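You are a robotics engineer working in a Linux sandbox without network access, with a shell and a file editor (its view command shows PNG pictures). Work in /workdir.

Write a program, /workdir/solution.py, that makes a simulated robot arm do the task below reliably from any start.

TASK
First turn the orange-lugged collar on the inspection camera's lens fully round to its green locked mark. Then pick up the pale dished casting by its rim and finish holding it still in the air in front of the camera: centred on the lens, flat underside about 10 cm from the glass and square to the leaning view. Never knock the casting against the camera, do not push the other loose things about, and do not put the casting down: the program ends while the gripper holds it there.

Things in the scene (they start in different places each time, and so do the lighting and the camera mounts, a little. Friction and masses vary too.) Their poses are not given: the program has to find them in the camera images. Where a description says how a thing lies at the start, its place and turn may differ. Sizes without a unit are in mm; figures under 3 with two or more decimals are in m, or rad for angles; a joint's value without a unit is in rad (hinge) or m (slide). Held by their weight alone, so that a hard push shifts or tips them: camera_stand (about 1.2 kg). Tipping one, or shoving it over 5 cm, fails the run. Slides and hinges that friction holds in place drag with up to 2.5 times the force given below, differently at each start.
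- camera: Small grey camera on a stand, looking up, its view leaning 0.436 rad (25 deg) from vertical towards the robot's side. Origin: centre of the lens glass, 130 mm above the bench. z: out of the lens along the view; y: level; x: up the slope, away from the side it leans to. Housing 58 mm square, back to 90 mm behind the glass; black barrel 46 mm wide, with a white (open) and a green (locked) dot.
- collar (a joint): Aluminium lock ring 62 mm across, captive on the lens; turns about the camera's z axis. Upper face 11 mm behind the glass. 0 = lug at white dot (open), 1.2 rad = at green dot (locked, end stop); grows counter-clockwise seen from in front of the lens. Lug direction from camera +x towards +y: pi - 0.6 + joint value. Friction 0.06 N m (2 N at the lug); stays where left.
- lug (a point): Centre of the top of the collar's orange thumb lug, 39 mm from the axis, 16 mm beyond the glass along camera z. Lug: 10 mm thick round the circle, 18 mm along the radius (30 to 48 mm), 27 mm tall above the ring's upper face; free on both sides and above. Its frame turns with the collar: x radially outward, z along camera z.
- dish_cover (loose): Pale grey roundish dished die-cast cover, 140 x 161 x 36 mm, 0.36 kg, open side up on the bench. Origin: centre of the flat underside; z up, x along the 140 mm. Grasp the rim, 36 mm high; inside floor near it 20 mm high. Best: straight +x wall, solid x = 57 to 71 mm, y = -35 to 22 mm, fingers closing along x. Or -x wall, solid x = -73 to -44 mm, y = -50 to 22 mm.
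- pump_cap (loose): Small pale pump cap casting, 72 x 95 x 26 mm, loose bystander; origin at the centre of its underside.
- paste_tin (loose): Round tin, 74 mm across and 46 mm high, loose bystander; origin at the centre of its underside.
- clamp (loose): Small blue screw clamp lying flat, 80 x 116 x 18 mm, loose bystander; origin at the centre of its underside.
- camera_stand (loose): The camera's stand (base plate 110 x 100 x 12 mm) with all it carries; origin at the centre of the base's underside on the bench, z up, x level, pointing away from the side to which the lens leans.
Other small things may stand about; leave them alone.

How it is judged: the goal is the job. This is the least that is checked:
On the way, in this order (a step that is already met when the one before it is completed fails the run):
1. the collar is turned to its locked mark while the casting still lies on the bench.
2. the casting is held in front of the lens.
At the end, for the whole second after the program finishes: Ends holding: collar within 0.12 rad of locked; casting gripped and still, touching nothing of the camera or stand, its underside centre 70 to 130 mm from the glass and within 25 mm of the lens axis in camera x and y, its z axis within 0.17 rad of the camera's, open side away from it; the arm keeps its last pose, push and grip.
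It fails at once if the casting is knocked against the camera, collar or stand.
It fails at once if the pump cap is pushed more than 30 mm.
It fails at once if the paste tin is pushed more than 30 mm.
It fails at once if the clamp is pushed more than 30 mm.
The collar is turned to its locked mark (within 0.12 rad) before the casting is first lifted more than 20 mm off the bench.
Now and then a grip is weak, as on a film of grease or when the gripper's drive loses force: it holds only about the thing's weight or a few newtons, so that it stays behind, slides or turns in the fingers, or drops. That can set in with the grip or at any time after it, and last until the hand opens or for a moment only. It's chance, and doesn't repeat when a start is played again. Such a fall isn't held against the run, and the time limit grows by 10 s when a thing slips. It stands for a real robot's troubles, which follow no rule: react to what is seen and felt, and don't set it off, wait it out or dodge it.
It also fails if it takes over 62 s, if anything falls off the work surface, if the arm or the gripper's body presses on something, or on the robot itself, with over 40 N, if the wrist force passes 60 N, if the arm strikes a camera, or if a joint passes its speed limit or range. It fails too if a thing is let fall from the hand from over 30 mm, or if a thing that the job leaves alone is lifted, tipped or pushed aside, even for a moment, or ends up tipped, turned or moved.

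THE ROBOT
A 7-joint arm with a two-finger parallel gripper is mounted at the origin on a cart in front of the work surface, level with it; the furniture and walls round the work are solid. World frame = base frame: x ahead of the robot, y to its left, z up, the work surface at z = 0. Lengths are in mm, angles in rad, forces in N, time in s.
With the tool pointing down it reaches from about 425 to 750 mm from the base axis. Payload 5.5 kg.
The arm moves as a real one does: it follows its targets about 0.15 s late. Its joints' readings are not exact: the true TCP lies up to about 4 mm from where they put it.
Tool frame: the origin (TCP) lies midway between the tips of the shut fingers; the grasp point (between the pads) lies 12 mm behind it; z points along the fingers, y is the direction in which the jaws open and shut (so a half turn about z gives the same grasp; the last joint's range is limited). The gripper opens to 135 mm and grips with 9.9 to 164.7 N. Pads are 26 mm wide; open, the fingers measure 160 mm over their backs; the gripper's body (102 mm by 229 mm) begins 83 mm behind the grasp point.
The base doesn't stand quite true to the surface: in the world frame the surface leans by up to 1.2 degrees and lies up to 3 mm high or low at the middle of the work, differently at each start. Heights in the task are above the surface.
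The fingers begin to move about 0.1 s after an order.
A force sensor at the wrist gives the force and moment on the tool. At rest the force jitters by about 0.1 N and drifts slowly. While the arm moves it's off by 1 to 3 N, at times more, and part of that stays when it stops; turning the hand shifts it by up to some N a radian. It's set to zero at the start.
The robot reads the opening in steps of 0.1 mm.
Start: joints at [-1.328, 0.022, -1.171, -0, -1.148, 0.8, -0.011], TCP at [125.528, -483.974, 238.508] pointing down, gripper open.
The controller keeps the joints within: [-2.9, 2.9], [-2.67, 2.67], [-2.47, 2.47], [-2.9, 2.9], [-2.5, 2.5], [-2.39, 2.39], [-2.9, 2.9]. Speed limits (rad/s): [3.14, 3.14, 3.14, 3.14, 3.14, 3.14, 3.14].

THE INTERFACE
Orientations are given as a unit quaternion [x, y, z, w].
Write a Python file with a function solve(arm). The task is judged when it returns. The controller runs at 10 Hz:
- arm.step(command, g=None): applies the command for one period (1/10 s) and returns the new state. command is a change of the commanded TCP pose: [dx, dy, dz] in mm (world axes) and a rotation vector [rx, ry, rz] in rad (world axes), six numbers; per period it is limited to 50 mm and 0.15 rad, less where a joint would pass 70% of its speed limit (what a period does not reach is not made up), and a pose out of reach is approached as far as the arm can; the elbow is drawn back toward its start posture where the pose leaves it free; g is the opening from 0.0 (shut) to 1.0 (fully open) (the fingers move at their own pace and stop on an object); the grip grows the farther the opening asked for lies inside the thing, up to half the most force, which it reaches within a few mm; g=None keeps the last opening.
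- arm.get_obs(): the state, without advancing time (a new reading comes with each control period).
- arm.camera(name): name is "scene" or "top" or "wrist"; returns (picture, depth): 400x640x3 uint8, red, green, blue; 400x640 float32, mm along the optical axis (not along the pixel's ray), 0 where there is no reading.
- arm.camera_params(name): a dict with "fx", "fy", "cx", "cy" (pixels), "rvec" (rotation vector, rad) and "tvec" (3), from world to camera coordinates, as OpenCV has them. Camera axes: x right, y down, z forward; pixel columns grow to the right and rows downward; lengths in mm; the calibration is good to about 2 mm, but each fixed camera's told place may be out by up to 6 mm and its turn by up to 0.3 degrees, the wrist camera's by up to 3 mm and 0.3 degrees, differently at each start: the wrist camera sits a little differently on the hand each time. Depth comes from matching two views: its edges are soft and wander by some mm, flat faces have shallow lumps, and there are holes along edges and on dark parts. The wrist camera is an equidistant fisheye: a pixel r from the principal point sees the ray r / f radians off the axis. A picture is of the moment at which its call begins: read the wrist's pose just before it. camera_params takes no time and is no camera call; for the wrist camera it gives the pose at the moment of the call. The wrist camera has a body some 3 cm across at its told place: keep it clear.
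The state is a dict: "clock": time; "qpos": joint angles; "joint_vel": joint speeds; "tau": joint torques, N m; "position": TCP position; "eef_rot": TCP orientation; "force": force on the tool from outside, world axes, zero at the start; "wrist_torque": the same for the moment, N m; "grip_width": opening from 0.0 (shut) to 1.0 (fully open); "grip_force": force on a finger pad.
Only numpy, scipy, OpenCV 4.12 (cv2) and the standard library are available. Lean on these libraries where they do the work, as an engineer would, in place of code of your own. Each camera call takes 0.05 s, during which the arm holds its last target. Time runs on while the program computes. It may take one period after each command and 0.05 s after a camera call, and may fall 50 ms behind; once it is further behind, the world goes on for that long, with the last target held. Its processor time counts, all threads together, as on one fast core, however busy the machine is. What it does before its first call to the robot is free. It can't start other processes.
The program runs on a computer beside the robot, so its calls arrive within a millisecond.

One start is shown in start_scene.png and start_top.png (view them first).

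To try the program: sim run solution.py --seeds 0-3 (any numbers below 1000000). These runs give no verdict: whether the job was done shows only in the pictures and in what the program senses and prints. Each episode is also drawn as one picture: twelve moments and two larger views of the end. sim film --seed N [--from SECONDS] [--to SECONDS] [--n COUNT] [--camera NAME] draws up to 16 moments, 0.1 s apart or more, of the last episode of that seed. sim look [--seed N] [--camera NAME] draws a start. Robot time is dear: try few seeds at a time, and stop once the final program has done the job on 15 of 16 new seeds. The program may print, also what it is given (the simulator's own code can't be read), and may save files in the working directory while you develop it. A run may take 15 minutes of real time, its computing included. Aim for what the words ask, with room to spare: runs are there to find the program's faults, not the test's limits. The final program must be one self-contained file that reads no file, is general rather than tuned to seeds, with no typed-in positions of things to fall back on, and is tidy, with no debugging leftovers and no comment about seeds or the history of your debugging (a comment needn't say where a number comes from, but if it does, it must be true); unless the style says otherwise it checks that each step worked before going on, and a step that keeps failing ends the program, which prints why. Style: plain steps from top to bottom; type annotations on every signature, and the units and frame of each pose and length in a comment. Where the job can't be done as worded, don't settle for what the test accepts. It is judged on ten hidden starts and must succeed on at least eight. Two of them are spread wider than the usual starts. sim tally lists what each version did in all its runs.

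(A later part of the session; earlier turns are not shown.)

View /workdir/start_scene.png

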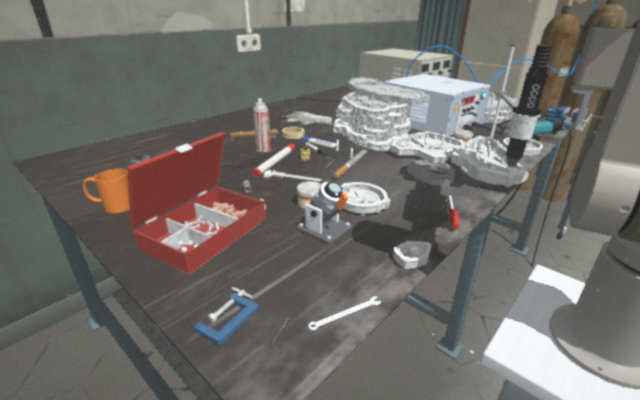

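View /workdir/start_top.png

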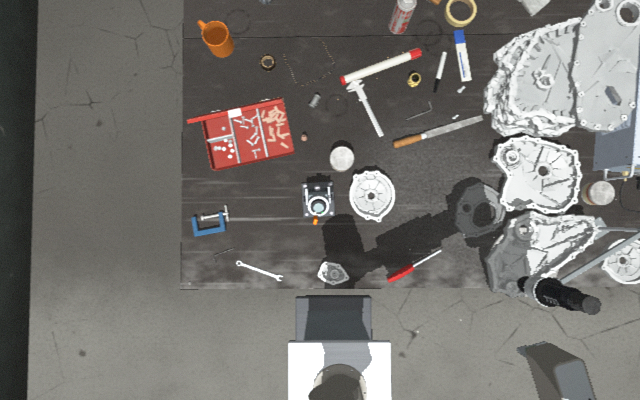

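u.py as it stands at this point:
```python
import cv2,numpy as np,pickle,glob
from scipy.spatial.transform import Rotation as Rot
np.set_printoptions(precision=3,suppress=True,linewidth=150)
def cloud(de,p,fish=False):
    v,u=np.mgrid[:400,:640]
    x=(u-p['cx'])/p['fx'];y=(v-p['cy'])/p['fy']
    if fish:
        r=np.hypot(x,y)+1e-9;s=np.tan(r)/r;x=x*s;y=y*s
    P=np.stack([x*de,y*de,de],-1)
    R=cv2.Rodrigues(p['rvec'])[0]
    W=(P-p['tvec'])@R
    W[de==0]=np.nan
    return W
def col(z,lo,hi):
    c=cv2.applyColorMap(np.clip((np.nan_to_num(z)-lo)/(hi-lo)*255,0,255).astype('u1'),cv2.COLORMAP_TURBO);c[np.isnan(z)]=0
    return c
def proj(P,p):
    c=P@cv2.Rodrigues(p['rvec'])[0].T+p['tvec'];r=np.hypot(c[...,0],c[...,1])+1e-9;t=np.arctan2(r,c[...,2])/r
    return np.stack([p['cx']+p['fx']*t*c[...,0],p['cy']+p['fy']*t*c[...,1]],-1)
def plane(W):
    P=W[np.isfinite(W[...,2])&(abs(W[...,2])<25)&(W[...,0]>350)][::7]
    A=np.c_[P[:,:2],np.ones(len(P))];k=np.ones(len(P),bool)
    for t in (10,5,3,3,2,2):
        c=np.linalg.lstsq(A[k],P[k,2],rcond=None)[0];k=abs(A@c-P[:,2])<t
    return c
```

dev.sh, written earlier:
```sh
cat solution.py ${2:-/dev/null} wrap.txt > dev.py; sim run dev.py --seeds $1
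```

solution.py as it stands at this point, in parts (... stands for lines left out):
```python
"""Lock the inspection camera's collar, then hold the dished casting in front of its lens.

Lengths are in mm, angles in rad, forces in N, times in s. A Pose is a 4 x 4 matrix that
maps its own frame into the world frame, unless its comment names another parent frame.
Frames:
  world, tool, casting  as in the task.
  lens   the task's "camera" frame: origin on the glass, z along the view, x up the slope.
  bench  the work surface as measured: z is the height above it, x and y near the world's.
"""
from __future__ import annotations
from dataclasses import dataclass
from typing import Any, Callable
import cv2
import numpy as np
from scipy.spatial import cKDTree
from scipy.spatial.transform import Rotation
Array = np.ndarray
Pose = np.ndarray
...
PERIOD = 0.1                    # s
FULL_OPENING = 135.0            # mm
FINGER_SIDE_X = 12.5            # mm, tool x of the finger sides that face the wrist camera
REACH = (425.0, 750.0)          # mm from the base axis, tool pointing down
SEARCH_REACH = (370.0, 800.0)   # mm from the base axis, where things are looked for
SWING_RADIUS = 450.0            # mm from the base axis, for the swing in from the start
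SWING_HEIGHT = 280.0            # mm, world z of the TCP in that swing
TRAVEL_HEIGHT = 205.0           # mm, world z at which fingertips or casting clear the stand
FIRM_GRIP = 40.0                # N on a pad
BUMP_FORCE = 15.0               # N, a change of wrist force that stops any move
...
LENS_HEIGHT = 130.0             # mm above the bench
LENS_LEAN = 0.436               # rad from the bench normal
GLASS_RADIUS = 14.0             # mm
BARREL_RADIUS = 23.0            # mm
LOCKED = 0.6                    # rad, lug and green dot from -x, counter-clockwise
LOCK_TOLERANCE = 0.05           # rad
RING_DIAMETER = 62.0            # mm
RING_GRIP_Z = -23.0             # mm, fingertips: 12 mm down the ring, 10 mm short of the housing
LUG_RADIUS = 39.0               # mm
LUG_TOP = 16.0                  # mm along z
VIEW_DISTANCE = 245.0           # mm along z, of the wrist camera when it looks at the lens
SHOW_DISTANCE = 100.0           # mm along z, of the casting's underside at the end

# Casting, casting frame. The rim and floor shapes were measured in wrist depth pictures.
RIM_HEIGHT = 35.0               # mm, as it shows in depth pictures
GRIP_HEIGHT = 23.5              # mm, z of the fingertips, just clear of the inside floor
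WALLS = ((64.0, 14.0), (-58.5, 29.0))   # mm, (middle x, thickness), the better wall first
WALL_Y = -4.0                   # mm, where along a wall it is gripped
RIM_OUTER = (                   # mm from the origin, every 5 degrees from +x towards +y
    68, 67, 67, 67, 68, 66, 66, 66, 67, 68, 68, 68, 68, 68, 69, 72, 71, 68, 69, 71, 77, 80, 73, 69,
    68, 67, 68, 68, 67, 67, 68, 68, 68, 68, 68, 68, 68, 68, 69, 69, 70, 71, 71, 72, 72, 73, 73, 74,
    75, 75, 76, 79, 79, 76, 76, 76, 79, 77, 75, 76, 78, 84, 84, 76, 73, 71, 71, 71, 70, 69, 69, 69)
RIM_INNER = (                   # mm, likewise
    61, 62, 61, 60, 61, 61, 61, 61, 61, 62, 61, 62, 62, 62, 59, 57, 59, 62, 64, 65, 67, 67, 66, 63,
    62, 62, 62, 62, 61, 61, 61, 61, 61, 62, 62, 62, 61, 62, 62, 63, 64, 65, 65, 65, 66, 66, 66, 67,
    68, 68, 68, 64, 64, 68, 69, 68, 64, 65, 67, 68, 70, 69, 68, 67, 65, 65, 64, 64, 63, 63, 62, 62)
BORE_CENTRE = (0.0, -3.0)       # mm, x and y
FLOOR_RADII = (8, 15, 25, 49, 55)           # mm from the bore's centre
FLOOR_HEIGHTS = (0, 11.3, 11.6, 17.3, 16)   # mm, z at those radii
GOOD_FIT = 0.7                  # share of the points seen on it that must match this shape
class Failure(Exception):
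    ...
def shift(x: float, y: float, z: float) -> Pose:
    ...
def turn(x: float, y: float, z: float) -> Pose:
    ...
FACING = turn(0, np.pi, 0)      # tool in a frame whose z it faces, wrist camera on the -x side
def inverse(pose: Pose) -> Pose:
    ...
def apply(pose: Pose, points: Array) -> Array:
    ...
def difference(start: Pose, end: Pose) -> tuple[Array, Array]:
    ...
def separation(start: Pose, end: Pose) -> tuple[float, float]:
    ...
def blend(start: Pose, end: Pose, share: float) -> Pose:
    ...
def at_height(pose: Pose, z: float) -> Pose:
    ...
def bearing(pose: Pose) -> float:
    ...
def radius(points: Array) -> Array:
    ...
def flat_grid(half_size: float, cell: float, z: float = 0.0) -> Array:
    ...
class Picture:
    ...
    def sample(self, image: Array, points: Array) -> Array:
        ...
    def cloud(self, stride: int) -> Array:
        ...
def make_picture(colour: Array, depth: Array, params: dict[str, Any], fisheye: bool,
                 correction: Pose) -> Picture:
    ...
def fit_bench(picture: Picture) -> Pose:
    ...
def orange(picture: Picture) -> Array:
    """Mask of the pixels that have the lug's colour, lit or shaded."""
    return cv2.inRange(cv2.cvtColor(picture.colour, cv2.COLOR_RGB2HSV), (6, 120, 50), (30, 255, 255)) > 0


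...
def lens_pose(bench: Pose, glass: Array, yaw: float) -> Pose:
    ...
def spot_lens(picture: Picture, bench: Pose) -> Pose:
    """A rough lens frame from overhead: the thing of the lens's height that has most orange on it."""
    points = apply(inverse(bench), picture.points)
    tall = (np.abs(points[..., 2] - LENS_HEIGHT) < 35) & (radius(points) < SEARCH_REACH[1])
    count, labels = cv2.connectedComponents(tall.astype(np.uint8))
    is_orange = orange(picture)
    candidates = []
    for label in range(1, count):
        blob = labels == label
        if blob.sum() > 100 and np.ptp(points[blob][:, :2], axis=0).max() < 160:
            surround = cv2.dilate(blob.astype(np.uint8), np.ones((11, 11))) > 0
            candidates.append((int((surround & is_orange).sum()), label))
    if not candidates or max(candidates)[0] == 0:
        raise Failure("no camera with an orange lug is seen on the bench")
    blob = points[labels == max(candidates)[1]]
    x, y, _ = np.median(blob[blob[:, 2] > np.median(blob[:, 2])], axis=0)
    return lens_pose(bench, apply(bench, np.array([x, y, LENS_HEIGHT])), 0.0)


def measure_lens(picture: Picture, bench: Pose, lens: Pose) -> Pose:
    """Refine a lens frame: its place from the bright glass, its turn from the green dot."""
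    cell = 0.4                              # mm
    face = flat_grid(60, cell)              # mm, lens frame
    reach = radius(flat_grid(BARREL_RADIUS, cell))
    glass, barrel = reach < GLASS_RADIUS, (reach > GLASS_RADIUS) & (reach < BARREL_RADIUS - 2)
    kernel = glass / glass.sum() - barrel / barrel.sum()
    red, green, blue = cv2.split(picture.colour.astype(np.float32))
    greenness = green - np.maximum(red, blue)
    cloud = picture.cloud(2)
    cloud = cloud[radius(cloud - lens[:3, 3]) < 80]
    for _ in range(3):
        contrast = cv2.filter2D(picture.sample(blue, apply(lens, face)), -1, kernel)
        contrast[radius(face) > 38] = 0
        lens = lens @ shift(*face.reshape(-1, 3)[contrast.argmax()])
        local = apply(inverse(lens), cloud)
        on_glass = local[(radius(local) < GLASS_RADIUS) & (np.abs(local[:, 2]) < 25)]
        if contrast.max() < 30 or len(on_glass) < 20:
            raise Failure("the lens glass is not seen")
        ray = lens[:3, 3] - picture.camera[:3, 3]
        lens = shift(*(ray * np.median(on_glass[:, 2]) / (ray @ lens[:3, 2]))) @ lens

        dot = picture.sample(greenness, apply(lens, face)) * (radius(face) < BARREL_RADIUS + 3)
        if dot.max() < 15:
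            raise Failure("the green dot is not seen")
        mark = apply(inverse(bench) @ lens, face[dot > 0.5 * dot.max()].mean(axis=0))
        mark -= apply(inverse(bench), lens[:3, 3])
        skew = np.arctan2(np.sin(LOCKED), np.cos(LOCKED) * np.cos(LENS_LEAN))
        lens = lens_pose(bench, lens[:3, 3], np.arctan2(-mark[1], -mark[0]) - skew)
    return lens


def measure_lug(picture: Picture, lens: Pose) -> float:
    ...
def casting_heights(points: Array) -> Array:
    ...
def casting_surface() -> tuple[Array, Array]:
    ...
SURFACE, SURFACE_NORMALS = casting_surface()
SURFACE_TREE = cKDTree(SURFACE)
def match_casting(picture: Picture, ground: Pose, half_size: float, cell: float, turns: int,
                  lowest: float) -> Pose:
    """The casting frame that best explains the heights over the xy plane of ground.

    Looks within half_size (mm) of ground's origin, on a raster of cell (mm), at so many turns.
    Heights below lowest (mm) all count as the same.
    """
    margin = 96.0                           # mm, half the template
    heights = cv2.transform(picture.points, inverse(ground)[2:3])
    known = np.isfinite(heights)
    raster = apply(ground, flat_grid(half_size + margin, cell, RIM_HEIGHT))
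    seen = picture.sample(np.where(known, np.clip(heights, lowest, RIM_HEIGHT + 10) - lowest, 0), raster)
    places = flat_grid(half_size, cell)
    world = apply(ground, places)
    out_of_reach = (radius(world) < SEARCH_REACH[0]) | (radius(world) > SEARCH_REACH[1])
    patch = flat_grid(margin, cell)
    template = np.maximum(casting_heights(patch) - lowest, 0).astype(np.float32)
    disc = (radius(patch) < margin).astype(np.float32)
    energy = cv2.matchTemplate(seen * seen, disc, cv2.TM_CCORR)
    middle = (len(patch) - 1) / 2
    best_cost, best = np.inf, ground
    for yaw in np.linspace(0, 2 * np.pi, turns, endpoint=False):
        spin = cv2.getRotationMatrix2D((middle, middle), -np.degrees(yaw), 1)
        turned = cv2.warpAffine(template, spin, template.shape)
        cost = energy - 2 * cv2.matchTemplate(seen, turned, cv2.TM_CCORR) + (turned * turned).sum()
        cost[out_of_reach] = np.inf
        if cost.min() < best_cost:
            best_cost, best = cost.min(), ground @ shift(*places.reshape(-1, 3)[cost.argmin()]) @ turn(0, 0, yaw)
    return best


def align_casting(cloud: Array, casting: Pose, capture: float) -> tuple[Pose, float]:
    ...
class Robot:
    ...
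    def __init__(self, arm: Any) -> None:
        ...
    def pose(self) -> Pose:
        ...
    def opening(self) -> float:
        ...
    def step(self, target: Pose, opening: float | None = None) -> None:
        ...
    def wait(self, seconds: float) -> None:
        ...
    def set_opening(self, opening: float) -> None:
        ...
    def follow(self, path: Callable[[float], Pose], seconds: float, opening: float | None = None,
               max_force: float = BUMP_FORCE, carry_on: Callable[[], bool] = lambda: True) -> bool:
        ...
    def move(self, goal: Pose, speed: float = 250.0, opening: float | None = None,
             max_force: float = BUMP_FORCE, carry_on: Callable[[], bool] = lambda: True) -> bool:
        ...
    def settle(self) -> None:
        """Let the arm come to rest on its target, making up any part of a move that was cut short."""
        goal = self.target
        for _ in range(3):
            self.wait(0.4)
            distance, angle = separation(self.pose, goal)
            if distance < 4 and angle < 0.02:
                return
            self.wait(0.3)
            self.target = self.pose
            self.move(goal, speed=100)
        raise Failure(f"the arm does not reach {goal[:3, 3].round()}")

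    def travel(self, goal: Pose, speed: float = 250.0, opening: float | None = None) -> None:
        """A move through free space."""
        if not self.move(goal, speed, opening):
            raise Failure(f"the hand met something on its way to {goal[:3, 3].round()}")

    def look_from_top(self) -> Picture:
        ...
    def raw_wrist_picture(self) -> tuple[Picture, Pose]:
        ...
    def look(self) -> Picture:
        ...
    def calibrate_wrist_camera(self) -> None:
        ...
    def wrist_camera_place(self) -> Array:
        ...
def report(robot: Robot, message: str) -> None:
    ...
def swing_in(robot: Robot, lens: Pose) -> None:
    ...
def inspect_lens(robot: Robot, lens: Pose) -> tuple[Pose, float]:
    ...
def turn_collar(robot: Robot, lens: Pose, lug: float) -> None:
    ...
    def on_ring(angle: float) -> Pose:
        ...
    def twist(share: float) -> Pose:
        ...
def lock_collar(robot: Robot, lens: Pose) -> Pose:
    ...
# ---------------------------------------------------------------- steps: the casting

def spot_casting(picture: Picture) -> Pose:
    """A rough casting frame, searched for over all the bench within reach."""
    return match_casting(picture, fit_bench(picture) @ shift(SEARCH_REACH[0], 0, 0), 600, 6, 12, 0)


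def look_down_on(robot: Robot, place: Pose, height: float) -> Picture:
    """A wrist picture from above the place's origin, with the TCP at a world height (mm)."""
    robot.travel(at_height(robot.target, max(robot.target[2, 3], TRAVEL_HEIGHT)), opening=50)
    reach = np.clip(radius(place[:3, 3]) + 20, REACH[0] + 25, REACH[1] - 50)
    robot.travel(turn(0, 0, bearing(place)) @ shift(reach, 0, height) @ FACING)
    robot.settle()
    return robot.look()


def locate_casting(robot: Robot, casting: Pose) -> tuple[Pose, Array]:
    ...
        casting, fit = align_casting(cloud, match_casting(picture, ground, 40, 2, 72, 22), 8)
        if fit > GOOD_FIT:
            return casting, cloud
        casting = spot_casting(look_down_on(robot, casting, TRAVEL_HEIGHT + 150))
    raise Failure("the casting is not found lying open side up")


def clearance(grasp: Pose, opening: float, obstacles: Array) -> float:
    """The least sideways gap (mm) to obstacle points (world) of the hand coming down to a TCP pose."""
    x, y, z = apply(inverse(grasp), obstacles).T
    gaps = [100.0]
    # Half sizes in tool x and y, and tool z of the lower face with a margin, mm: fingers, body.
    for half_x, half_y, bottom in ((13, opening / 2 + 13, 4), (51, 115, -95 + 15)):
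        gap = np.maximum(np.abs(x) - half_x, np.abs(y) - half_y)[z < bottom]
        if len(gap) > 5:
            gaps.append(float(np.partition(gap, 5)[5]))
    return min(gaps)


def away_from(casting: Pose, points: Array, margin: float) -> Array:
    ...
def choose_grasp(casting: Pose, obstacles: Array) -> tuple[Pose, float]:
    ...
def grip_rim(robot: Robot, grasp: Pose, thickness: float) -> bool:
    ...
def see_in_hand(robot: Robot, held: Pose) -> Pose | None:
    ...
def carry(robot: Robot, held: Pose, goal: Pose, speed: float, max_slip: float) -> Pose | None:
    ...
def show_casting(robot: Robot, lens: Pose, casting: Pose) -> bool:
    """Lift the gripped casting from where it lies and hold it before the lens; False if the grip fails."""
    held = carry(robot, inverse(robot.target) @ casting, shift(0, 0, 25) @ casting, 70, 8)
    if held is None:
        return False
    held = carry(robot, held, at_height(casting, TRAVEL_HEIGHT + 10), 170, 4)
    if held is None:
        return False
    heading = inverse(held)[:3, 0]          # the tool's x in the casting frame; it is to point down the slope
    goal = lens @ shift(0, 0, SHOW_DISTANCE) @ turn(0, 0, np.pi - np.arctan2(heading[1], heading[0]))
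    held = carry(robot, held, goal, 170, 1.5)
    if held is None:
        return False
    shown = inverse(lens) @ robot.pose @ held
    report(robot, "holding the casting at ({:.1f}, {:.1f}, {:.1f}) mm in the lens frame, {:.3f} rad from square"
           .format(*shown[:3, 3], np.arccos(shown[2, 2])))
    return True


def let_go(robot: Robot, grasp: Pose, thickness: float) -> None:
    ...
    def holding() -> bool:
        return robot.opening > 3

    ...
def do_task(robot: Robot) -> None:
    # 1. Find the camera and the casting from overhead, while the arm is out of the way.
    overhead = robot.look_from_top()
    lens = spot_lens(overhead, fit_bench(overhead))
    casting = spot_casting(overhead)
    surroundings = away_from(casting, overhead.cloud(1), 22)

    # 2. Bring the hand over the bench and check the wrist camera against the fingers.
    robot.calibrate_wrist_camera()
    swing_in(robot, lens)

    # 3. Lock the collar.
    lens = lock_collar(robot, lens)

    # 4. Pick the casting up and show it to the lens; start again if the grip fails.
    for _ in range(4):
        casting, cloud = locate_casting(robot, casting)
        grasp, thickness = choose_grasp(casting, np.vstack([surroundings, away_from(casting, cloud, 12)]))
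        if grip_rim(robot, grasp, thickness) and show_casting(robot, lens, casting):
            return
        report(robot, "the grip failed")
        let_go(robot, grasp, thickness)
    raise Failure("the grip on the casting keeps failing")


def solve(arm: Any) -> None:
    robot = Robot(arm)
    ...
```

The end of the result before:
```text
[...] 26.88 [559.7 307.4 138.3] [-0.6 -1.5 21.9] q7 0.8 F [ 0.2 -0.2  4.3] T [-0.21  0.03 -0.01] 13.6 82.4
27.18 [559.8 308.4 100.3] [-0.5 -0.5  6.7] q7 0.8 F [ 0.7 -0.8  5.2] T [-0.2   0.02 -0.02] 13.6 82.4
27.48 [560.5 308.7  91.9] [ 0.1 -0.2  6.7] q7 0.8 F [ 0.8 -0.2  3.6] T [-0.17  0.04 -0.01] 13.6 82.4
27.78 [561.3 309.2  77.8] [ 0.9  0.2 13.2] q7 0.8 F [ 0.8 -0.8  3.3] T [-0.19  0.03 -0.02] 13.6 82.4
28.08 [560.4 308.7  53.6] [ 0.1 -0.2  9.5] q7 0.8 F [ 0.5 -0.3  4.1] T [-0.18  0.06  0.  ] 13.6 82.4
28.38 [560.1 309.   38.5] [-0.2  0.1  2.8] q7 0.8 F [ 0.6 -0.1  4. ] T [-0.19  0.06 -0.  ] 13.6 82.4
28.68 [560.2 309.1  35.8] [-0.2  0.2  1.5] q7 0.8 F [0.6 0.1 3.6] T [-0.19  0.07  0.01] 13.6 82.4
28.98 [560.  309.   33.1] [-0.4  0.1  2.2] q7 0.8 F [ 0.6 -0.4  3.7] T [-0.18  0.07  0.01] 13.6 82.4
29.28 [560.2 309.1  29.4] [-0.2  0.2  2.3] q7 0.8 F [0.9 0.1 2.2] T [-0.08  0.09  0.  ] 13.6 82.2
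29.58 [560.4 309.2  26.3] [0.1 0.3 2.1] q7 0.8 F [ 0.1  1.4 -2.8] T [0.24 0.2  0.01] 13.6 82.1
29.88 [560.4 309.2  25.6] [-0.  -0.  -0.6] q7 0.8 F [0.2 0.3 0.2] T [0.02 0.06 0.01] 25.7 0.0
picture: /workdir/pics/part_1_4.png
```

```bash
cd /workdir; python - <<'E'
s=open('solution.py').read()
a=s.index("def look_down_on");b=s.index("def clearance")
s=s[:a]+'''def measure_casting(picture: Picture, guess: Pose) -> Pose | None:
    """The frame of the casting, lying flat or leaning near a guess; None if it is not there."""
    bench, cloud = fit_bench(picture), picture.cloud(2)
    ground = bench @ shift(*apply(inverse(bench), guess[:3, 3])[:2], 0)
    casting, fit = align_casting(cloud, match_casting(picture, ground, 40, 2, 72, 22), 8)
    if fit < GOOD_FIT or casting[:3, 2] @ bench[:3, 2] < np.cos(0.05):
        raised = cloud[apply(inverse(bench), cloud)[:, 2] > 6]
        ground, _ = align_casting(raised, align_casting(raised, ground, 40)[0], 20)
        casting, fit = align_casting(cloud, match_casting(picture, ground, 20, 2, 72, 22), 8)
    return casting if fit >= GOOD_FIT else None


def look_down(robot: Robot, direction: float, reach: float, height: float) -> Picture:
    """A wrist picture with the TCP at a bearing (rad), reach and height (mm) from the base."""
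    if robot.target[2, 3] < TRAVEL_HEIGHT:
        robot.travel(at_height(robot.target, TRAVEL_HEIGHT))
    robot.travel(turn(0, 0, direction) @ shift(reach, 0, height) @ FACING, opening=50)
    robot.settle()
    return robot.look()


def search_casting(robot: Robot) -> Pose:
    """Find the casting anywhere within reach, from high above the middle of the work."""
    picture = look_down(robot, bearing(robot.target) / 2, np.mean(REACH), TRAVEL_HEIGHT + 130)
    casting = measure_casting(picture, spot_casting(picture))
    if casting is None:
        raise Failure("the casting is not seen lying open side up within reach")
    return casting


def locate_casting(robot: Robot, guess: Pose) -> tuple[Pose, Array]:
    """Measure the casting from close above; returns its frame and the points (mm, world) seen there."""
    for _ in range(2):
        reach = np.clip(radius(guess[:3, 3]) + 20, REACH[0] + 25, REACH[1] - 25)
        picture = look_down(robot, bearing(guess), reach, TRAVEL_HEIGHT)
        casting = measure_casting(picture, guess)
        if casting is not None:
            return casting, picture.cloud(2)
        guess = search_casting(robot)
    raise Failure("the casting cannot be measured")


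'''+s[b:]
s=s.replace('''        let_go(robot, grasp, thickness)
''','''        let_go(robot, grasp, thickness)
        if robot.target[2, 3] > grasp[2, 3] + 80:
            # It fell from high up: it may lie anywhere, and may have shifted the stand or the collar.
            casting = search_casting(robot)
            lens = lock_collar(robot, lens)
''')
s=s.replace("margin = 96.0 ","margin = 90.0 ").replace("(30, 255, 255)","(33, 255, 255)").replace("GRIP_HEIGHT = 23.5","GRIP_HEIGHT = 23.0")
open('solution.py','w').write(s)
E
cat > t2.py <<'E'
from u import *
import solution as S,sys
for f in sorted(glob.glob('data/r*')):
  log,sh=pickle.load(open(f,'rb'))
  P=S.make_picture(*sh[0][1],sh[0][2],False,np.eye(4));g=S.fit_bench(P)@S.shift(370,0,0)
  C=S.spot_casting(P)
  h=np.nan_to_num(np.clip(cv2.transform(P.points,S.inverse(g)[2:3]),0,45));seen=P.sample(h,S.apply(g,S.flat_grid(690,6,35)))
  p=S.flat_grid(90,6);T=S.casting_heights(p).astype('f4');d=(S.radius(p)<90).astype('f4')
  c=np.min([cv2.matchTemplate(seen*seen,d,2)-2*cv2.matchTemplate(seen,np.rot90(T,k).copy(),2)+(T*T).sum() for k in range(4)],0)/(T*T).sum()
  W=S.apply(g,S.flat_grid(600,6));c[(S.radius(W)<370)|(S.radius(W)>800)]=9
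  b=c.min();c[S.radius(W-C[:3,3])<100]=9
  v=[np.linalg.norm(log[-i][0]['position']-log[-i-1][0]['position'])*10 for i in range(1,8)][::-1]
  print(f,C[:2,3].round(),round(b,2),round(c.min(),2),W.reshape(-1,3)[c.argmin()].round(),'v',np.round(v,1))
E
OPENBLAS_NUM_THREADS=1 python t2.py;  (echo "PHASE,AT,LEN,WIDTH=3,10,3,17"; cat inj.txt) > x.txt; sh dev.sh 6-7 x.txt
```

```text
data/r82317.pkl [556. 168.] 0.2 0.43 [ 556. -432.  -11.] v [6.6 4.  3.3 1.2 0.5 0.5 0.4]
data/r83289.pkl [532. 246.] 0.2 0.41 [ 556. -438.   -4.] v [4.8 3.7 3.3 1.5 1.1 1.1 1.2]
data/r85300.pkl [640.  96.] 0.2 0.44 [ 556. -426.   -8.] v [4.  2.9 2.7 1.1 1.  1.  0.9]
data/r87156.pkl [562. -66.] 0.18 0.38 [ 556. -432.    2.] v [16.6 16.  26.5 11.7 10.1  6.   3. ]
data/r87244.pkl [712. -30.] 0.17 0.39 [ 556. -432.    2.] v [3.1 2.  1.9 0.7 0.6 0.3 0.4]
data/r94778.pkl [ 574. -102.] 0.24 0.47 [ 562. -438.  -14.] v [3.5 1.9 9.4 0.7 0.7 0.3 0.1]
seed 6: ran (43.78 s, 0.23 s of it while the program computed)
  peaks (forces smoothed over 0.04 s; joint_speed as a share of its limit): {'wrist_N': 13.52, 'joint_speed': 0.36}
  printed:
          mount [-0.09 -0.08  0.  ]
          lens [527.8 266.6 139.3] [-0.414  0.03   0.91 ]
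          lens [527.9 266.6 139.1] [-0.414  0.035  0.91 ]
      6.2 s  turning the collar by 1.14 rad
          lens [529.7 268.  139.3] [-0.414  0.035  0.91 ]
     14.8 s  collar locked, lug +0.005 rad from the green dot
          icp 8 [ 598.5 -155.4    7.1] [ 0.008 -0.002  1.   ] 0.91
          room 100.0 [ 559. -206.   30.] 595
          room 85.7 [ 629. -105.   30.] 638
          grip 20.9 13.4 82
          icp 20 [-2.5 65.3 25.4] [-0.005  0.011 -1.   ] 0.9
          icp 20 [-2.6 65.3 25.3] [-0.005  0.014 -1.   ] 0.91
          inject 24.825
          icp 20 [-2.6 65.3 25.3] [-0.005  0.014 -1.   ] 0.0
     25.4 s  the grip failed
          icp 8 [567.8 -73.9   8.4] [ 0.005 -0.001  1.   ] 0.92
          lens [529.8 268.4 139.2] [-0.414  0.028  0.91 ]
     29.3 s  collar locked, lug -0.009 rad from the green dot
          icp 8 [567.2 -73.9   7.7] [ 0.005 -0.001  1.   ] 0.92
          room 66.7 [505. -87.  31.] 512
          room 90.0 [623. -54.  31.] 625
          grip 36.0 13.5 82
          icp 20 [-5.  65.2 24.8] [-0.006  0.015 -1.   ] 0.88
          icp 20 [-4.8 65.1 24.8] [-0.005  0.017 -1.   ] 0.91
          icp 20 [-4.8 65.  24.6] [-0.006  0.015 -1.   ] 0.92
     41.8 s  holding the casting at (0.2, -0.7, 100.5) mm in the lens frame, 0.002 rad from square
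          file 51802
seed 7: ran (38.39 s, 0.14 s of it while the program computed)
  peaks (forces smoothed over 0.04 s; joint_speed as a share of its limit): {'wrist_N': 11.74, 'joint_speed': 0.52}
  printed:
          mount [-0.4  -1.55  0.  ]
          lens [599.9 -34.7 132.8] [-0.431  0.066  0.9  ]
          lens [600.  -34.3 132.9] [-0.432  0.066  0.9  ]
      5.4 s  turning the collar by 1.12 rad
          lens [602.  -33.1 133. ] [-0.433  0.06   0.899]
     13.9 s  collar locked, lug -0.009 rad from the green dot
          icp 8 [523.6 236.5   6.1] [-0.017 -0.021  1.   ] 0.91
          room 49.6 [564. 187.  29.] 594
          room 97.3 [480. 276.  29.] 554
          grip 19.4 13.6 82
          icp 20 [-1.9 65.2 24.8] [-0.007  0.011 -1.   ] 0.9
          icp 20 [-2.1 65.1 24.9] [-0.007  0.01  -1.   ] 0.92
          inject 23.3417
          icp 20 [-2.1 65.1 24.9] [-0.007  0.01  -1.   ] 0.0
     23.9 s  the grip failed
          icp 8 [583.5  81.9   4.8] [-0.017 -0.012  1.   ] 0.89
          lens [602.3 -34.4 132.9] [-0.432  0.062  0.9  ]
     27.0 s  collar locked, lug +0.002 rad from the green dot
          icp 8 [580.6  82.4   4. ] [-0.017 -0.019  1.   ] 0.91
          room -50.0 [570.  19.  26.] 570
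          room 24.9 [582. 141.  28.] 599
          grip 31.9 27.2 82
          icp 20 [ -0.9 -59.   24.6] [-0.007 -0.008 -1.   ] 0.89
          icp 20 [ -0.8 -59.3  24.7] [-0.009 -0.006 -1.   ] 0.9
          icp 20 [ -0.7 -59.2  24.6] [-0.008 -0.006 -1.   ] 0.9
     36.4 s  holding the casting at (0.2, 0.9, 100.5) mm in the lens frame, 0.001 rad from square
          file 60158
seed 6 drawn, picture: /workdir/pics/film_24_6.png
seed 7 drawn, picture: /workdir/pics/film_24_7.png
2 run
```

```bash
cd /workdir; python - <<'E'
s=open('solution.py').read()
s=s.replace("600, 6, 12, 0)","half_size=600, cell=6, turns=12, lowest=8)")
s=s.replace("    return match_casting(picture, fit_bench(picture) @ shift(SEARCH_REACH[0], 0, 0), half","    ground = fit_bench(picture) @ shift(SEARCH_REACH[0], 0, 0)\n    return match_casting(picture, ground, half")
s=s.replace('''            self.wait(0.4)
            distance, angle = separation(self.pose, goal)
            if distance < 4 and angle < 0.02:
                return
            self.wait(0.3)
''','''            self.wait(0.3)
            for _ in range(7):
                before = self.pose
                self.wait(PERIOD)
                if separation(before, self.pose)[0] < 0.2:      # mm
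                    break
            distance, angle = separation(self.pose, goal)
            if distance < 4 and angle < 0.02:
                return
''')
s=s.replace('''    casting, fit = align_casting(cloud, match_casting(picture, ground, 40, 2, 72, 22), 8)
    if fit''','''
    def fit_on(plane: Pose) -> tuple[Pose, float]:
        """Match the rim with the underside on the plane's xy, then free all six coordinates."""
        match = match_casting(picture, plane, half_size=40, cell=2, turns=72, lowest=22)
        return align_casting(cloud, match, capture=8)

    casting, fit = fit_on(ground)
    if fit''')
s=s.replace('''        ground, _ = align_casting(raised, align_casting(raised, ground, 40)[0], 20)
        casting, fit = align_casting(cloud, match_casting(picture, ground, 20, 2, 72, 22), 8)
''','''        for capture in (40, 20):            # mm
            ground, _ = align_casting(raised, ground, capture)
        casting, fit = fit_on(ground)
''')
open('solution.py','w').write(s)
s=open('t2.py').read()
s=s.replace("2:3]),0,45))","2:3]),8,45)-8)").replace("T=S.casting_heights(p)","T=np.maximum(S.casting_heights(p)-8,0)")
open('t2.py','w').write(s)
E
OPENBLAS_NUM_THREADS=1 python t2.py; sed -n '355,700p' solution.py; awk 'length>115' solution.py
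```

```text
data/r51802.pkl [ 586. -150.] 0.34 0.61 [ 562. -438.    9.] v [2.6 1.7 1.6 1.  0.6 0.6 0.6]
data/r60158.pkl [520. 234.] 0.36 0.56 [ 562. -426.    1.] v [12.6  9.2  8.1  3.   2.1  1.5  1.3]
data/r82317.pkl [556. 168.] 0.31 0.62 [ 556. -432.  -11.] v [6.6 4.  3.3 1.2 0.5 0.5 0.4]
data/r83289.pkl [532. 246.] 0.32 0.6 [ 556. -438.   -4.] v [4.8 3.7 3.3 1.5 1.1 1.1 1.2]
data/r85300.pkl [640.  96.] 0.3 0.67 [ 556. -426.   -8.] v [4.  2.9 2.7 1.1 1.  1.  0.9]
data/r87156.pkl [562. -66.] 0.3 0.58 [ 556. -432.    2.] v [16.6 16.  26.5 11.7 10.1  6.   3. ]
data/r87244.pkl [712. -30.] 0.28 0.62 [ 556. -432.    2.] v [3.1 2.  1.9 0.7 0.6 0.3 0.4]
data/r94778.pkl [ 574. -102.] 0.36 0.7 [ 562. -438.  -14.] v [3.5 1.9 9.4 0.7 0.7 0.3 0.1]
    return casting, float(np.isfinite(SURFACE_TREE.query(local, distance_upper_bound=2.5)[0]).mean())


# ---------------------------------------------------------------- the robot

class Robot:
    """The arm, with its commanded pose, guarded smooth moves and corrected wrist pictures."""

    def __init__(self, arm: Any) -> None:
        self.arm = arm
        self.state = arm.get_obs()
        self.target = self.pose             # commanded TCP pose
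        self.mount_error = np.zeros(3)      # mm, tool frame, by which the wrist camera sees things off

    @property
    def pose(self) -> Pose:
        """The measured TCP pose."""
        return shift(*self.state["position"]) @ turn(*Rotation.from_quat(self.state["eef_rot"]).as_rotvec())

    @property
    def opening(self) -> float:
        """The gap between the pads, mm."""
        return self.state["grip_width"] * FULL_OPENING

    def step(self, target: Pose, opening: float | None = None) -> None:
        """Command a TCP pose, and an opening (mm) if given, for one period."""
        command = np.concatenate(difference(self.target, target))
        self.state = self.arm.step(command, None if opening is None else opening / FULL_OPENING)
        self.target = target

    def wait(self, seconds: float) -> None:
        for _ in range(round(seconds / PERIOD)):
            self.step(self.target)

    def set_opening(self, opening: float) -> None:
        """Order an opening (mm) and wait until the fingers have stopped."""
        self.step(self.target, opening)
        self.wait(0.2)
        for _ in range(15):
            before = self.opening
            self.wait(PERIOD)
            if abs(self.opening - before) < 0.25:
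                break

    def follow(self, path: Callable[[float], Pose], seconds: float, opening: float | None = None,
               max_force: float = BUMP_FORCE, carry_on: Callable[[], bool] = lambda: True) -> bool:
        """Run along path(0 to 1), starting and ending gently.

        Stops and returns False if the wrist force changes by max_force (N) or carry_on() fails.
        """
        force = self.state["force"]
        steps = max(3, int(np.ceil(seconds / PERIOD)))
        for index in range(1, steps + 1):
            self.step(path(0.5 - 0.5 * np.cos(np.pi * index / steps)), opening)
            if np.linalg.norm(self.state["force"] - force) > max_force:
                self.step(self.pose)
                return False
            if not carry_on():
                return False
        return True

    def move(self, goal: Pose, speed: float = 250.0, opening: float | None = None,
             max_force: float = BUMP_FORCE, carry_on: Callable[[], bool] = lambda: True) -> bool:
        """Follow the straight path to a TCP pose at a mean speed (mm/s); turns at up to 0.8 rad/s."""
        start = self.target
        distance, angle = separation(start, goal)
        seconds = max(distance / speed, angle / 0.8) + 0.2
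        return self.follow(lambda share: blend(start, goal, share), seconds, opening, max_force, carry_on)

    def settle(self) -> None:
        """Let the arm come to rest on its target, making up any part of a move that was cut short."""
        goal = self.target
        for _ in range(3):
            self.wait(0.3)
            for _ in range(7):
                before = self.pose
                self.wait(PERIOD)
                if separation(before, self.pose)[0] < 0.2:      # mm
                    break
            distance, angle = separation(self.pose, goal)
            if distance < 4 and angle < 0.02:
                return
            self.target = self.pose
            self.move(goal, speed=100)
        raise Failure(f"the arm does not reach {goal[:3, 3].round()}")

    def travel(self, goal: Pose, speed: float = 250.0, opening: float | None = None) -> None:
        """A move through free space."""
        if not self.move(goal, speed, opening):
            raise Failure(f"the hand met something on its way to {goal[:3, 3].round()}")

    def look_from_top(self) -> Picture:
        return make_picture(*self.arm.camera("top"), self.arm.camera_params("top"), False, np.eye(4))

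    def raw_wrist_picture(self) -> tuple[Picture, Pose]:
        """A wrist picture with the hand still in it, and the TCP pose at that moment."""
        self.state = self.arm.get_obs()
        params = self.arm.camera_params("wrist")
        colour, depth = self.arm.camera("wrist")
        tool = self.pose
        return make_picture(colour, depth, params, True, shift(*(tool[:3, :3] @ -self.mount_error))), tool

    def look(self) -> Picture:
        """A wrist picture, without the points that belong to the hand."""
        picture, tool = self.raw_wrist_picture()
        x, y, z = cv2.split(cv2.transform(picture.points, inverse(tool)[:3]))
        fingers = (np.abs(x) < 17) & (np.abs(np.abs(y) - self.opening / 2 - 7) < 11) & (z < 3)
        body = (np.abs(x) < 60) & (np.abs(y) < 125) & (z < -65)
        picture.points[cv2.dilate((fingers | body).astype(np.uint8), np.ones((11, 11))) > 0] = np.nan
        return picture

    def calibrate_wrist_camera(self) -> None:
        """Find the camera's sideways mount error from where it sees the open fingers."""
        picture, tool = self.raw_wrist_picture()
        x, y, z = apply(inverse(tool), picture.cloud(1)).T
        on_pad = (z > -35) & (z < -8)
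        faces = [y[on_pad & (np.abs(x) < 7) & (np.abs(side * y - self.opening / 2) < 7)] for side in (-1, 1)]
        sides = x[on_pad & (np.abs(x - FINGER_SIDE_X) < 8) & (np.abs(np.abs(y) - self.opening / 2 - 7) < 3)]
        if min(len(sides), *map(len, faces)) < 30:
            raise Failure("the wrist camera does not see the fingers")
        self.mount_error = np.array([np.median(sides) - FINGER_SIDE_X, np.mean([*map(np.median, faces)]), 0])

    def wrist_camera_place(self) -> Array:
        """Where the wrist camera sits, mm, tool frame."""
        params = self.arm.camera_params("wrist")
        self.state = self.arm.get_obs()
        return (inverse(self.pose) @ inverse(shift(*params["tvec"]) @ turn(*params["rvec"])))[:3, 3]


def report(robot: Robot, message: str) -> None:
    print(f"{robot.state['clock']:5.1f} s  {message}")


# ---------------------------------------------------------------- steps: the collar

def swing_in(robot: Robot, lens: Pose) -> None:
    """Swing about the base to the lens's bearing, drawn in clear of the tall things on the bench."""
    start = robot.target
    sweep = bearing(lens) - bearing(start)
    inward = (SWING_RADIUS / radius(start[:3, 3]) - 1) * start[:2, 3]
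    drawn_in = at_height(shift(*inward, 0) @ start, SWING_HEIGHT)
    if not robot.follow(lambda share: turn(0, 0, share * sweep) @ blend(start, drawn_in, min(1.0, 2.5 * share)),
                        abs(sweep) / 0.6 + 0.5):
        raise Failure("the hand met something as it swung in")


def inspect_lens(robot: Robot, lens: Pose) -> tuple[Pose, float]:
    """Look straight down the lens axis; returns the lens frame and the lug's angle (rad)."""
    for _ in range(4):
        robot.travel(lens @ shift(0, 0, VIEW_DISTANCE) @ FACING @ shift(*-robot.wrist_camera_place()))
        robot.settle()
        picture = robot.look()
        lens = measure_lens(picture, fit_bench(picture), lens)
        if radius(apply(inverse(lens), picture.camera[:3, 3])) < 10:
            return lens, measure_lug(picture, lens)
    raise Failure("the lens axis cannot be found")


def turn_collar(robot: Robot, lens: Pose, lug: float) -> None:
    """Grip the ring across its diameter and twist it from the lug's angle (rad) round to the stop.

    A push on the lug can slide the light stand instead of turning a stiff collar. With the tool
    on the lens axis only the last joint moves, and the stand feels no sideways force.
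    """
    end = LOCKED + 0.025                    # rad, a little past the stop
    give = np.zeros(3)                      # mm, world frame, by which the hand has yielded

    def on_ring(angle: float) -> Pose:
        """The TCP pose with the pads a quarter turn to either side of a lug at this angle (rad)."""
        return lens @ turn(0, 0, angle) @ shift(0, 0, RING_GRIP_Z) @ FACING

    def twist(share: float) -> Pose:
        """The next TCP pose; it yields to all force but a light one that keeps the stand down."""
        excess = robot.state["force"] - free_force - 5.0 * lens[:3, 2]      # N, world frame
        give[:] = np.clip(give + 0.04 * (excess - np.clip(excess, -2, 2)), -4, 4)
        return shift(*give) @ on_ring(lug + share * (end - lug))

    back = shift(0, 0, RING_GRIP_Z - LUG_TOP - 20)      # tool frame, until the fingertips clear the lug
    robot.travel(on_ring(lug) @ back, opening=RING_DIAMETER + 24)
    if robot.move(on_ring(lug), speed=70, max_force=7):
        robot.settle()
        free_force = robot.state["force"]
        robot.set_opening(RING_DIAMETER - 0.8)
        robot.follow(twist, (end - lug) / 0.55 + 0.5, max_force=28)
        robot.wait(0.3)
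        robot.set_opening(RING_DIAMETER + 24)
    robot.travel(robot.target @ back, speed=140)


def lock_collar(robot: Robot, lens: Pose) -> Pose:
    """Turn the collar until its lug is seen at the green dot; returns the lens frame as last seen."""
    lens, lug = inspect_lens(robot, lens)
    for _ in range(3):
        if LOCKED - lug < LOCK_TOLERANCE:
            break
        report(robot, f"turning the collar by {LOCKED - lug:.2f} rad")
        turn_collar(robot, lens, lug)
        lens, lug = inspect_lens(robot, lens)
    if LOCKED - lug >= LOCK_TOLERANCE:
        raise Failure(f"the collar stays {LOCKED - lug:.2f} rad short of its locked mark")
    report(robot, f"collar locked, lug {lug - LOCKED:+.3f} rad from the green dot")
    return lens


# ---------------------------------------------------------------- steps: the casting

def spot_casting(picture: Picture) -> Pose:
    """A rough casting frame, searched for over all the bench within reach."""
    ground = fit_bench(picture) @ shift(SEARCH_REACH[0], 0, 0)
    return match_casting(picture, ground, half_size=600, cell=6, turns=12, lowest=8)


def measure_casting(picture: Picture, guess: Pose) -> Pose | None:
    """The frame of the casting, lying flat or leaning near a guess; None if it is not there."""
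    bench, cloud = fit_bench(picture), picture.cloud(2)
    ground = bench @ shift(*apply(inverse(bench), guess[:3, 3])[:2], 0)

    def fit_on(plane: Pose) -> tuple[Pose, float]:
        """Match the rim with the underside on the plane's xy, then free all six coordinates."""
        match = match_casting(picture, plane, half_size=40, cell=2, turns=72, lowest=22)
        return align_casting(cloud, match, capture=8)

    casting, fit = fit_on(ground)
    if fit < GOOD_FIT or casting[:3, 2] @ bench[:3, 2] < np.cos(0.05):
        raised = cloud[apply(inverse(bench), cloud)[:, 2] > 6]
        for capture in (40, 20):            # mm
            ground, _ = align_casting(raised, ground, capture)
        casting, fit = fit_on(ground)
    return casting if fit >= GOOD_FIT else None


def look_down(robot: Robot, direction: float, reach: float, height: float) -> Picture:
    """A wrist picture with the TCP at a bearing (rad), reach and height (mm) from the base."""
    if robot.target[2, 3] < TRAVEL_HEIGHT:
        robot.travel(at_height(robot.target, TRAVEL_HEIGHT))
    robot.travel(turn(0, 0, direction) @ shift(reach, 0, height) @ FACING, opening=50)
    robot.settle()
    return robot.look()


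def search_casting(robot: Robot) -> Pose:
    """Find the casting anywhere within reach, from high above the middle of the work."""
    picture = look_down(robot, bearing(robot.target) / 2, np.mean(REACH), TRAVEL_HEIGHT + 130)
    casting = measure_casting(picture, spot_casting(picture))
    if casting is None:
        raise Failure("the casting is not seen lying open side up within reach")
    return casting


def locate_casting(robot: Robot, guess: Pose) -> tuple[Pose, Array]:
    """Measure the casting from close above; returns its frame and the points (mm, world) seen there."""
    for _ in range(2):
        reach = np.clip(radius(guess[:3, 3]) + 20, REACH[0] + 25, REACH[1] - 25)
        picture = look_down(robot, bearing(guess), reach, TRAVEL_HEIGHT)
        casting = measure_casting(picture, guess)
        if casting is not None:
            return casting, picture.cloud(2)
        guess = search_casting(robot)
    raise Failure("the casting cannot be measured")


def clearance(grasp: Pose, opening: float, obstacles: Array) -> float:
    """The least sideways gap (mm) to obstacle points (world) of the hand coming down to a TCP pose."""
    x, y, z = apply(inverse(grasp), obstacles).T
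    gaps = [100.0]
    # Half sizes in tool x and y, and tool z of the lower face with a margin, mm: fingers, body.
    for half_x, half_y, bottom in ((13, opening / 2 + 13, 4), (51, 115, -95 + 15)):
        gap = np.maximum(np.abs(x) - half_x, np.abs(y) - half_y)[z < bottom]
        if len(gap) > 5:
            gaps.append(float(np.partition(gap, 5)[5]))
    return min(gaps)


def away_from(casting: Pose, points: Array, margin: float) -> Array:
    """The points (mm, world) that lie more than a margin (mm) outside the casting."""
    distance = SURFACE_TREE.query(apply(inverse(casting), points), distance_upper_bound=margin)[0]
    return points[np.isinf(distance)]


def choose_grasp(casting: Pose, obstacles: Array) -> tuple[Pose, float]:
    """The TCP pose on the better wall that has room for the hand, and that wall's thickness (mm)."""
    options = []
    for middle, thickness in WALLS:
        poses = [casting @ shift(middle, WALL_Y, GRIP_HEIGHT) @ turn(0, 0, yaw) @ FACING
                 for yaw in (-np.pi / 2, np.pi / 2)]
        grasp = min(poses, key=lambda pose: pose[:2, 0] @ pose[:2, 3])  # wrist camera towards the base
        room = clearance(grasp, thickness + 18, obstacles)
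        reach = radius(grasp[:3, 3])
        overreach = max(0.0, REACH[0] - reach, reach - REACH[1])
        options.append((room > 0, min(room, 12.0) - 0.2 * overreach, grasp, thickness))
    has_room, _, grasp, thickness = max(options, key=lambda option: option[:2])
    if not has_room:
        raise Failure("there is no room for the hand at either wall of the casting")
    return grasp, thickness


def grip_rim(robot: Robot, grasp: Pose, thickness: float) -> bool:
    """Come down astride the wall and close; True if a wall of that thickness (mm) is firmly held."""
    robot.travel(at_height(grasp, TRAVEL_HEIGHT), opening=thickness + 18)
    robot.travel(grasp @ shift(0, 0, -30), speed=180)
    robot.settle()
    if not robot.move(grasp, speed=40, max_force=8) and separation(robot.pose, grasp)[0] > 5:
        return False
    robot.set_opening(0)
    return abs(robot.opening - thickness) < 8 and robot.state["grip_force"] > FIRM_GRIP


def see_in_hand(robot: Robot, held: Pose) -> Pose | None:
    """The casting's pose in the tool frame, given the last one; None if it is not firmly held."""
    picture = robot.look()
    held, fit = align_casting(apply(inverse(robot.pose), picture.cloud(2)), held, 20)
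    tilt = np.arccos(-held[2, 2])
    bite = RIM_HEIGHT - inverse(held)[2, 3]     # mm of wall between the pads
    firm = fit > GOOD_FIT and tilt < 0.5 and bite > 6 and robot.state["grip_force"] > FIRM_GRIP
    return held if firm else None


def carry(robot: Robot, held: Pose, goal: Pose, speed: float, max_slip: float) -> Pose | None:
    """Bring the casting (held: its pose in the tool frame) to a goal at a mean speed (mm/s).

    Stops to look if the grip is felt to change, and corrects if the casting has shifted by over
    max_slip (mm). Returns its pose in the tool frame at the goal, or None if the grip has failed.
    """
    for _ in range(4):
        width, start, to_tool = robot.opening, robot.target @ held, inverse(held)
        distance, angle = separation(start, goal)
        arrived = robot.follow(
            lambda share: blend(start, goal, share) @ to_tool, max(distance / speed, angle / 0.7) + 0.3,
            carry_on=lambda: abs(robot.opening - width) < 2 and robot.state["grip_force"] > FIRM_GRIP)
        robot.settle()
        seen = see_in_hand(robot, held)
        if seen is None:
            return None
        moved, turned = separation(held, seen)
        held = seen
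        if arrived and moved < max_slip and turned < max_slip / 50:
            return held
    return None


def show_casting(robot: Robot, lens: Pose, casting: Pose) -> bool:
    """Lift the gripped casting from where it lies and hold it before the lens; False if the grip fails."""
    held = carry(robot, inverse(robot.target) @ casting, shift(0, 0, 25) @ casting, 70, 8)
    if held is None:
        return False
    held = carry(robot, held, at_height(casting, TRAVEL_HEIGHT + 10), 170, 4)
```

```bash
cd /workdir; python - <<'E'
s=open('solution.py').read()
def rep(a,b):
    global s
    assert s.count(a)==1,a
    s=s.replace(a,b)
rep("tilt = np.arccos(-held[2, 2])\n","tilt = np.arccos(np.clip(-held[2, 2], -1, 1))   # rad\n")
rep("bite = RIM_HEIGHT - inverse(held)[2, 3]     #","bite = RIM_HEIGHT - inverse(held)[2, 3]         #")
rep("tilt < 0.5","tilt < 0.3")
rep("np.arccos(shown[2, 2])","np.arccos(min(shown[2, 2], 1.0))")
rep("        return robot.opening > 3\n","        return robot.opening > 3 and robot.state[\"grip_force\"] > 0.5     # mm, N\n")
rep("        x, y, z = cv2.split(cv2.transform(picture.points, inverse(tool)[:3]))\n","        x, y, z = cv2.split(cv2.transform(picture.points, inverse(tool)[:3]))   # mm, tool frame\n")
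rep("        x, y, z = apply(inverse(tool), picture.cloud(1)).T\n","        x, y, z = apply(inverse(tool), picture.cloud(1)).T      # mm, tool frame\n")
rep("    x, y, z = apply(inverse(grasp), obstacles).T\n","    x, y, z = apply(inverse(grasp), obstacles).T    # mm, tool frame\n")
rep("            if distance < 4 and angle < 0.02:\n","            if distance < 4 and angle < 0.02:                   # mm, rad\n")
rep("            if abs(self.opening - before) < 0.25:\n","            if abs(self.opening - before) < 0.25:               # mm\n")
rep("    points = apply(inverse(bench), picture.points)\n","    points = apply(inverse(bench), picture.points)      # mm, bench frame\n")
rep("        local = apply(inverse(lens), cloud)\n","        local = apply(inverse(lens), cloud)             # mm, lens frame\n")
rep("    for _ in range(3):\n        contrast","    for _ in range(3):\n        # Centre the frame on the glass, then slide it along the line of sight onto the glass's depth.\n        contrast")
rep("        dot = picture.sample(greenness","        # Turn the stand until the green dot lies where it belongs; the lean skews it as seen from above.\n        dot = picture.sample(greenness")
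rep("    energy = cv2.matchTemplate","    # The cost is the sum of squared height differences over a disc.\n    energy = cv2.matchTemplate")
rep("            best_cost, best = cost.min(), ground @ shift(*places.reshape(-1, 3)[cost.argmin()]) @ turn(0, 0, yaw)\n","            best_cost = cost.min()\n            best = ground @ shift(*places.reshape(-1, 3)[cost.argmin()]) @ turn(0, 0, yaw)\n")
rep("    held = carry(robot, inverse(robot.target) @ casting, shift(0, 0, 25) @ casting, 70, 8)\n","    held = inverse(robot.target) @ casting  # tool frame\n    held = carry(robot, held, shift(0, 0, 25) @ casting, speed=70, max_slip=8)\n")
rep("TRAVEL_HEIGHT + 10), 170, 4)","TRAVEL_HEIGHT + 10), speed=170, max_slip=4)")
rep("goal, 170, 1.5)","goal, speed=170, max_slip=1.5)")
rep("    max_slip (mm). Returns its pose in the tool frame at the goal, or None if the grip has failed.","    max_slip (mm, a turn taken at 50 mm radius). Returns its pose in the tool frame at the goal, or\n    None if the grip has failed.")
rep("lens = spot_lens(overhead, fit_bench(overhead))\n","lens = spot_lens(overhead, fit_bench(overhead))\n")
rep("overhead.cloud(1), 22)\n","overhead.cloud(1), 22)    # mm, world frame\n")
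rep("Lengths are in mm, angles in rad, forces in N, times in s. A Pose","Lengths are in mm, speeds in mm/s, angles in rad, forces in N, times in s, bare numbers\nin the code included. A Pose")
rep("A Pose is a 4 x 4 matrix that\nmaps its own frame into the world frame, unless its comment names another parent frame.","A Pose is a 4 x 4 matrix that maps its own frame into the world\nframe, unless its comment names another parent frame.")
rep("GRIP_HEIGHT = 23.0 ","GRIP_HEIGHT = 23.0 ")
s=s.replace("thickness + 18","thickness + RIM_GAP")
rep("WALL_Y = -4.0 ","RIM_GAP = 18.0                  # mm by which the open pads are wider than the wall\nWALL_Y = -4.0 ")
open('solution.py','w').write(s)
E
cp solution.py reach.py; cat >> reach.py <<'E'

def solve(arm):
    r=Robot(arm);I=np.eye(4)
    swing_in(r,shift(500,-100,0))
    for x,y,yaw,side in [(450,-50,0,1),(470,200,-.7,1),(470,200,.7,-1),(470,-150,.6,-1),(700,0,0,1)]:
        L=lens_pose(I,np.array([x,y,130.]),yaw)
        try:
            r.travel(L@shift(0,64*side,123)@FACING,opening=30);r.settle();print(x,y,yaw,r.state['qpos'].round(2),r.state['clock'])
        except Failure as e: print(x,y,e,r.state['qpos'].round(2));r.target=r.pose
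E
sim run reach.py --seeds 8
```

```text
seed 8: ran (13.8 s)
  peaks (forces smoothed over 0.04 s; joint_speed as a share of its limit): {'wrist_N': 1.91, 'joint_speed': 0.66}
  printed:
    450 -50 0 [ 0.05 -0.83 -1.84 -0.02 -1.37  0.33  0.04] 3.8
    470 200 -0.7 [ 0.95  0.06 -1.25 -0.45 -1.09  0.75  1.53] 6.0
    470 200 0.7 [-0.13 -0.5  -1.67  0.32 -1.23  0.42 -0.75] 8.5
    470 -150 0.6 [-0.94 -0.12 -1.39  0.45 -1.15  0.68 -1.41] 10.5
    700 0 0 [ 0.13 -0.11 -1.41 -0.06 -0.99  0.42  0.13] 12.5
seed 8 drawn, picture: /workdir/pics/film_25_8.png
1 run
```

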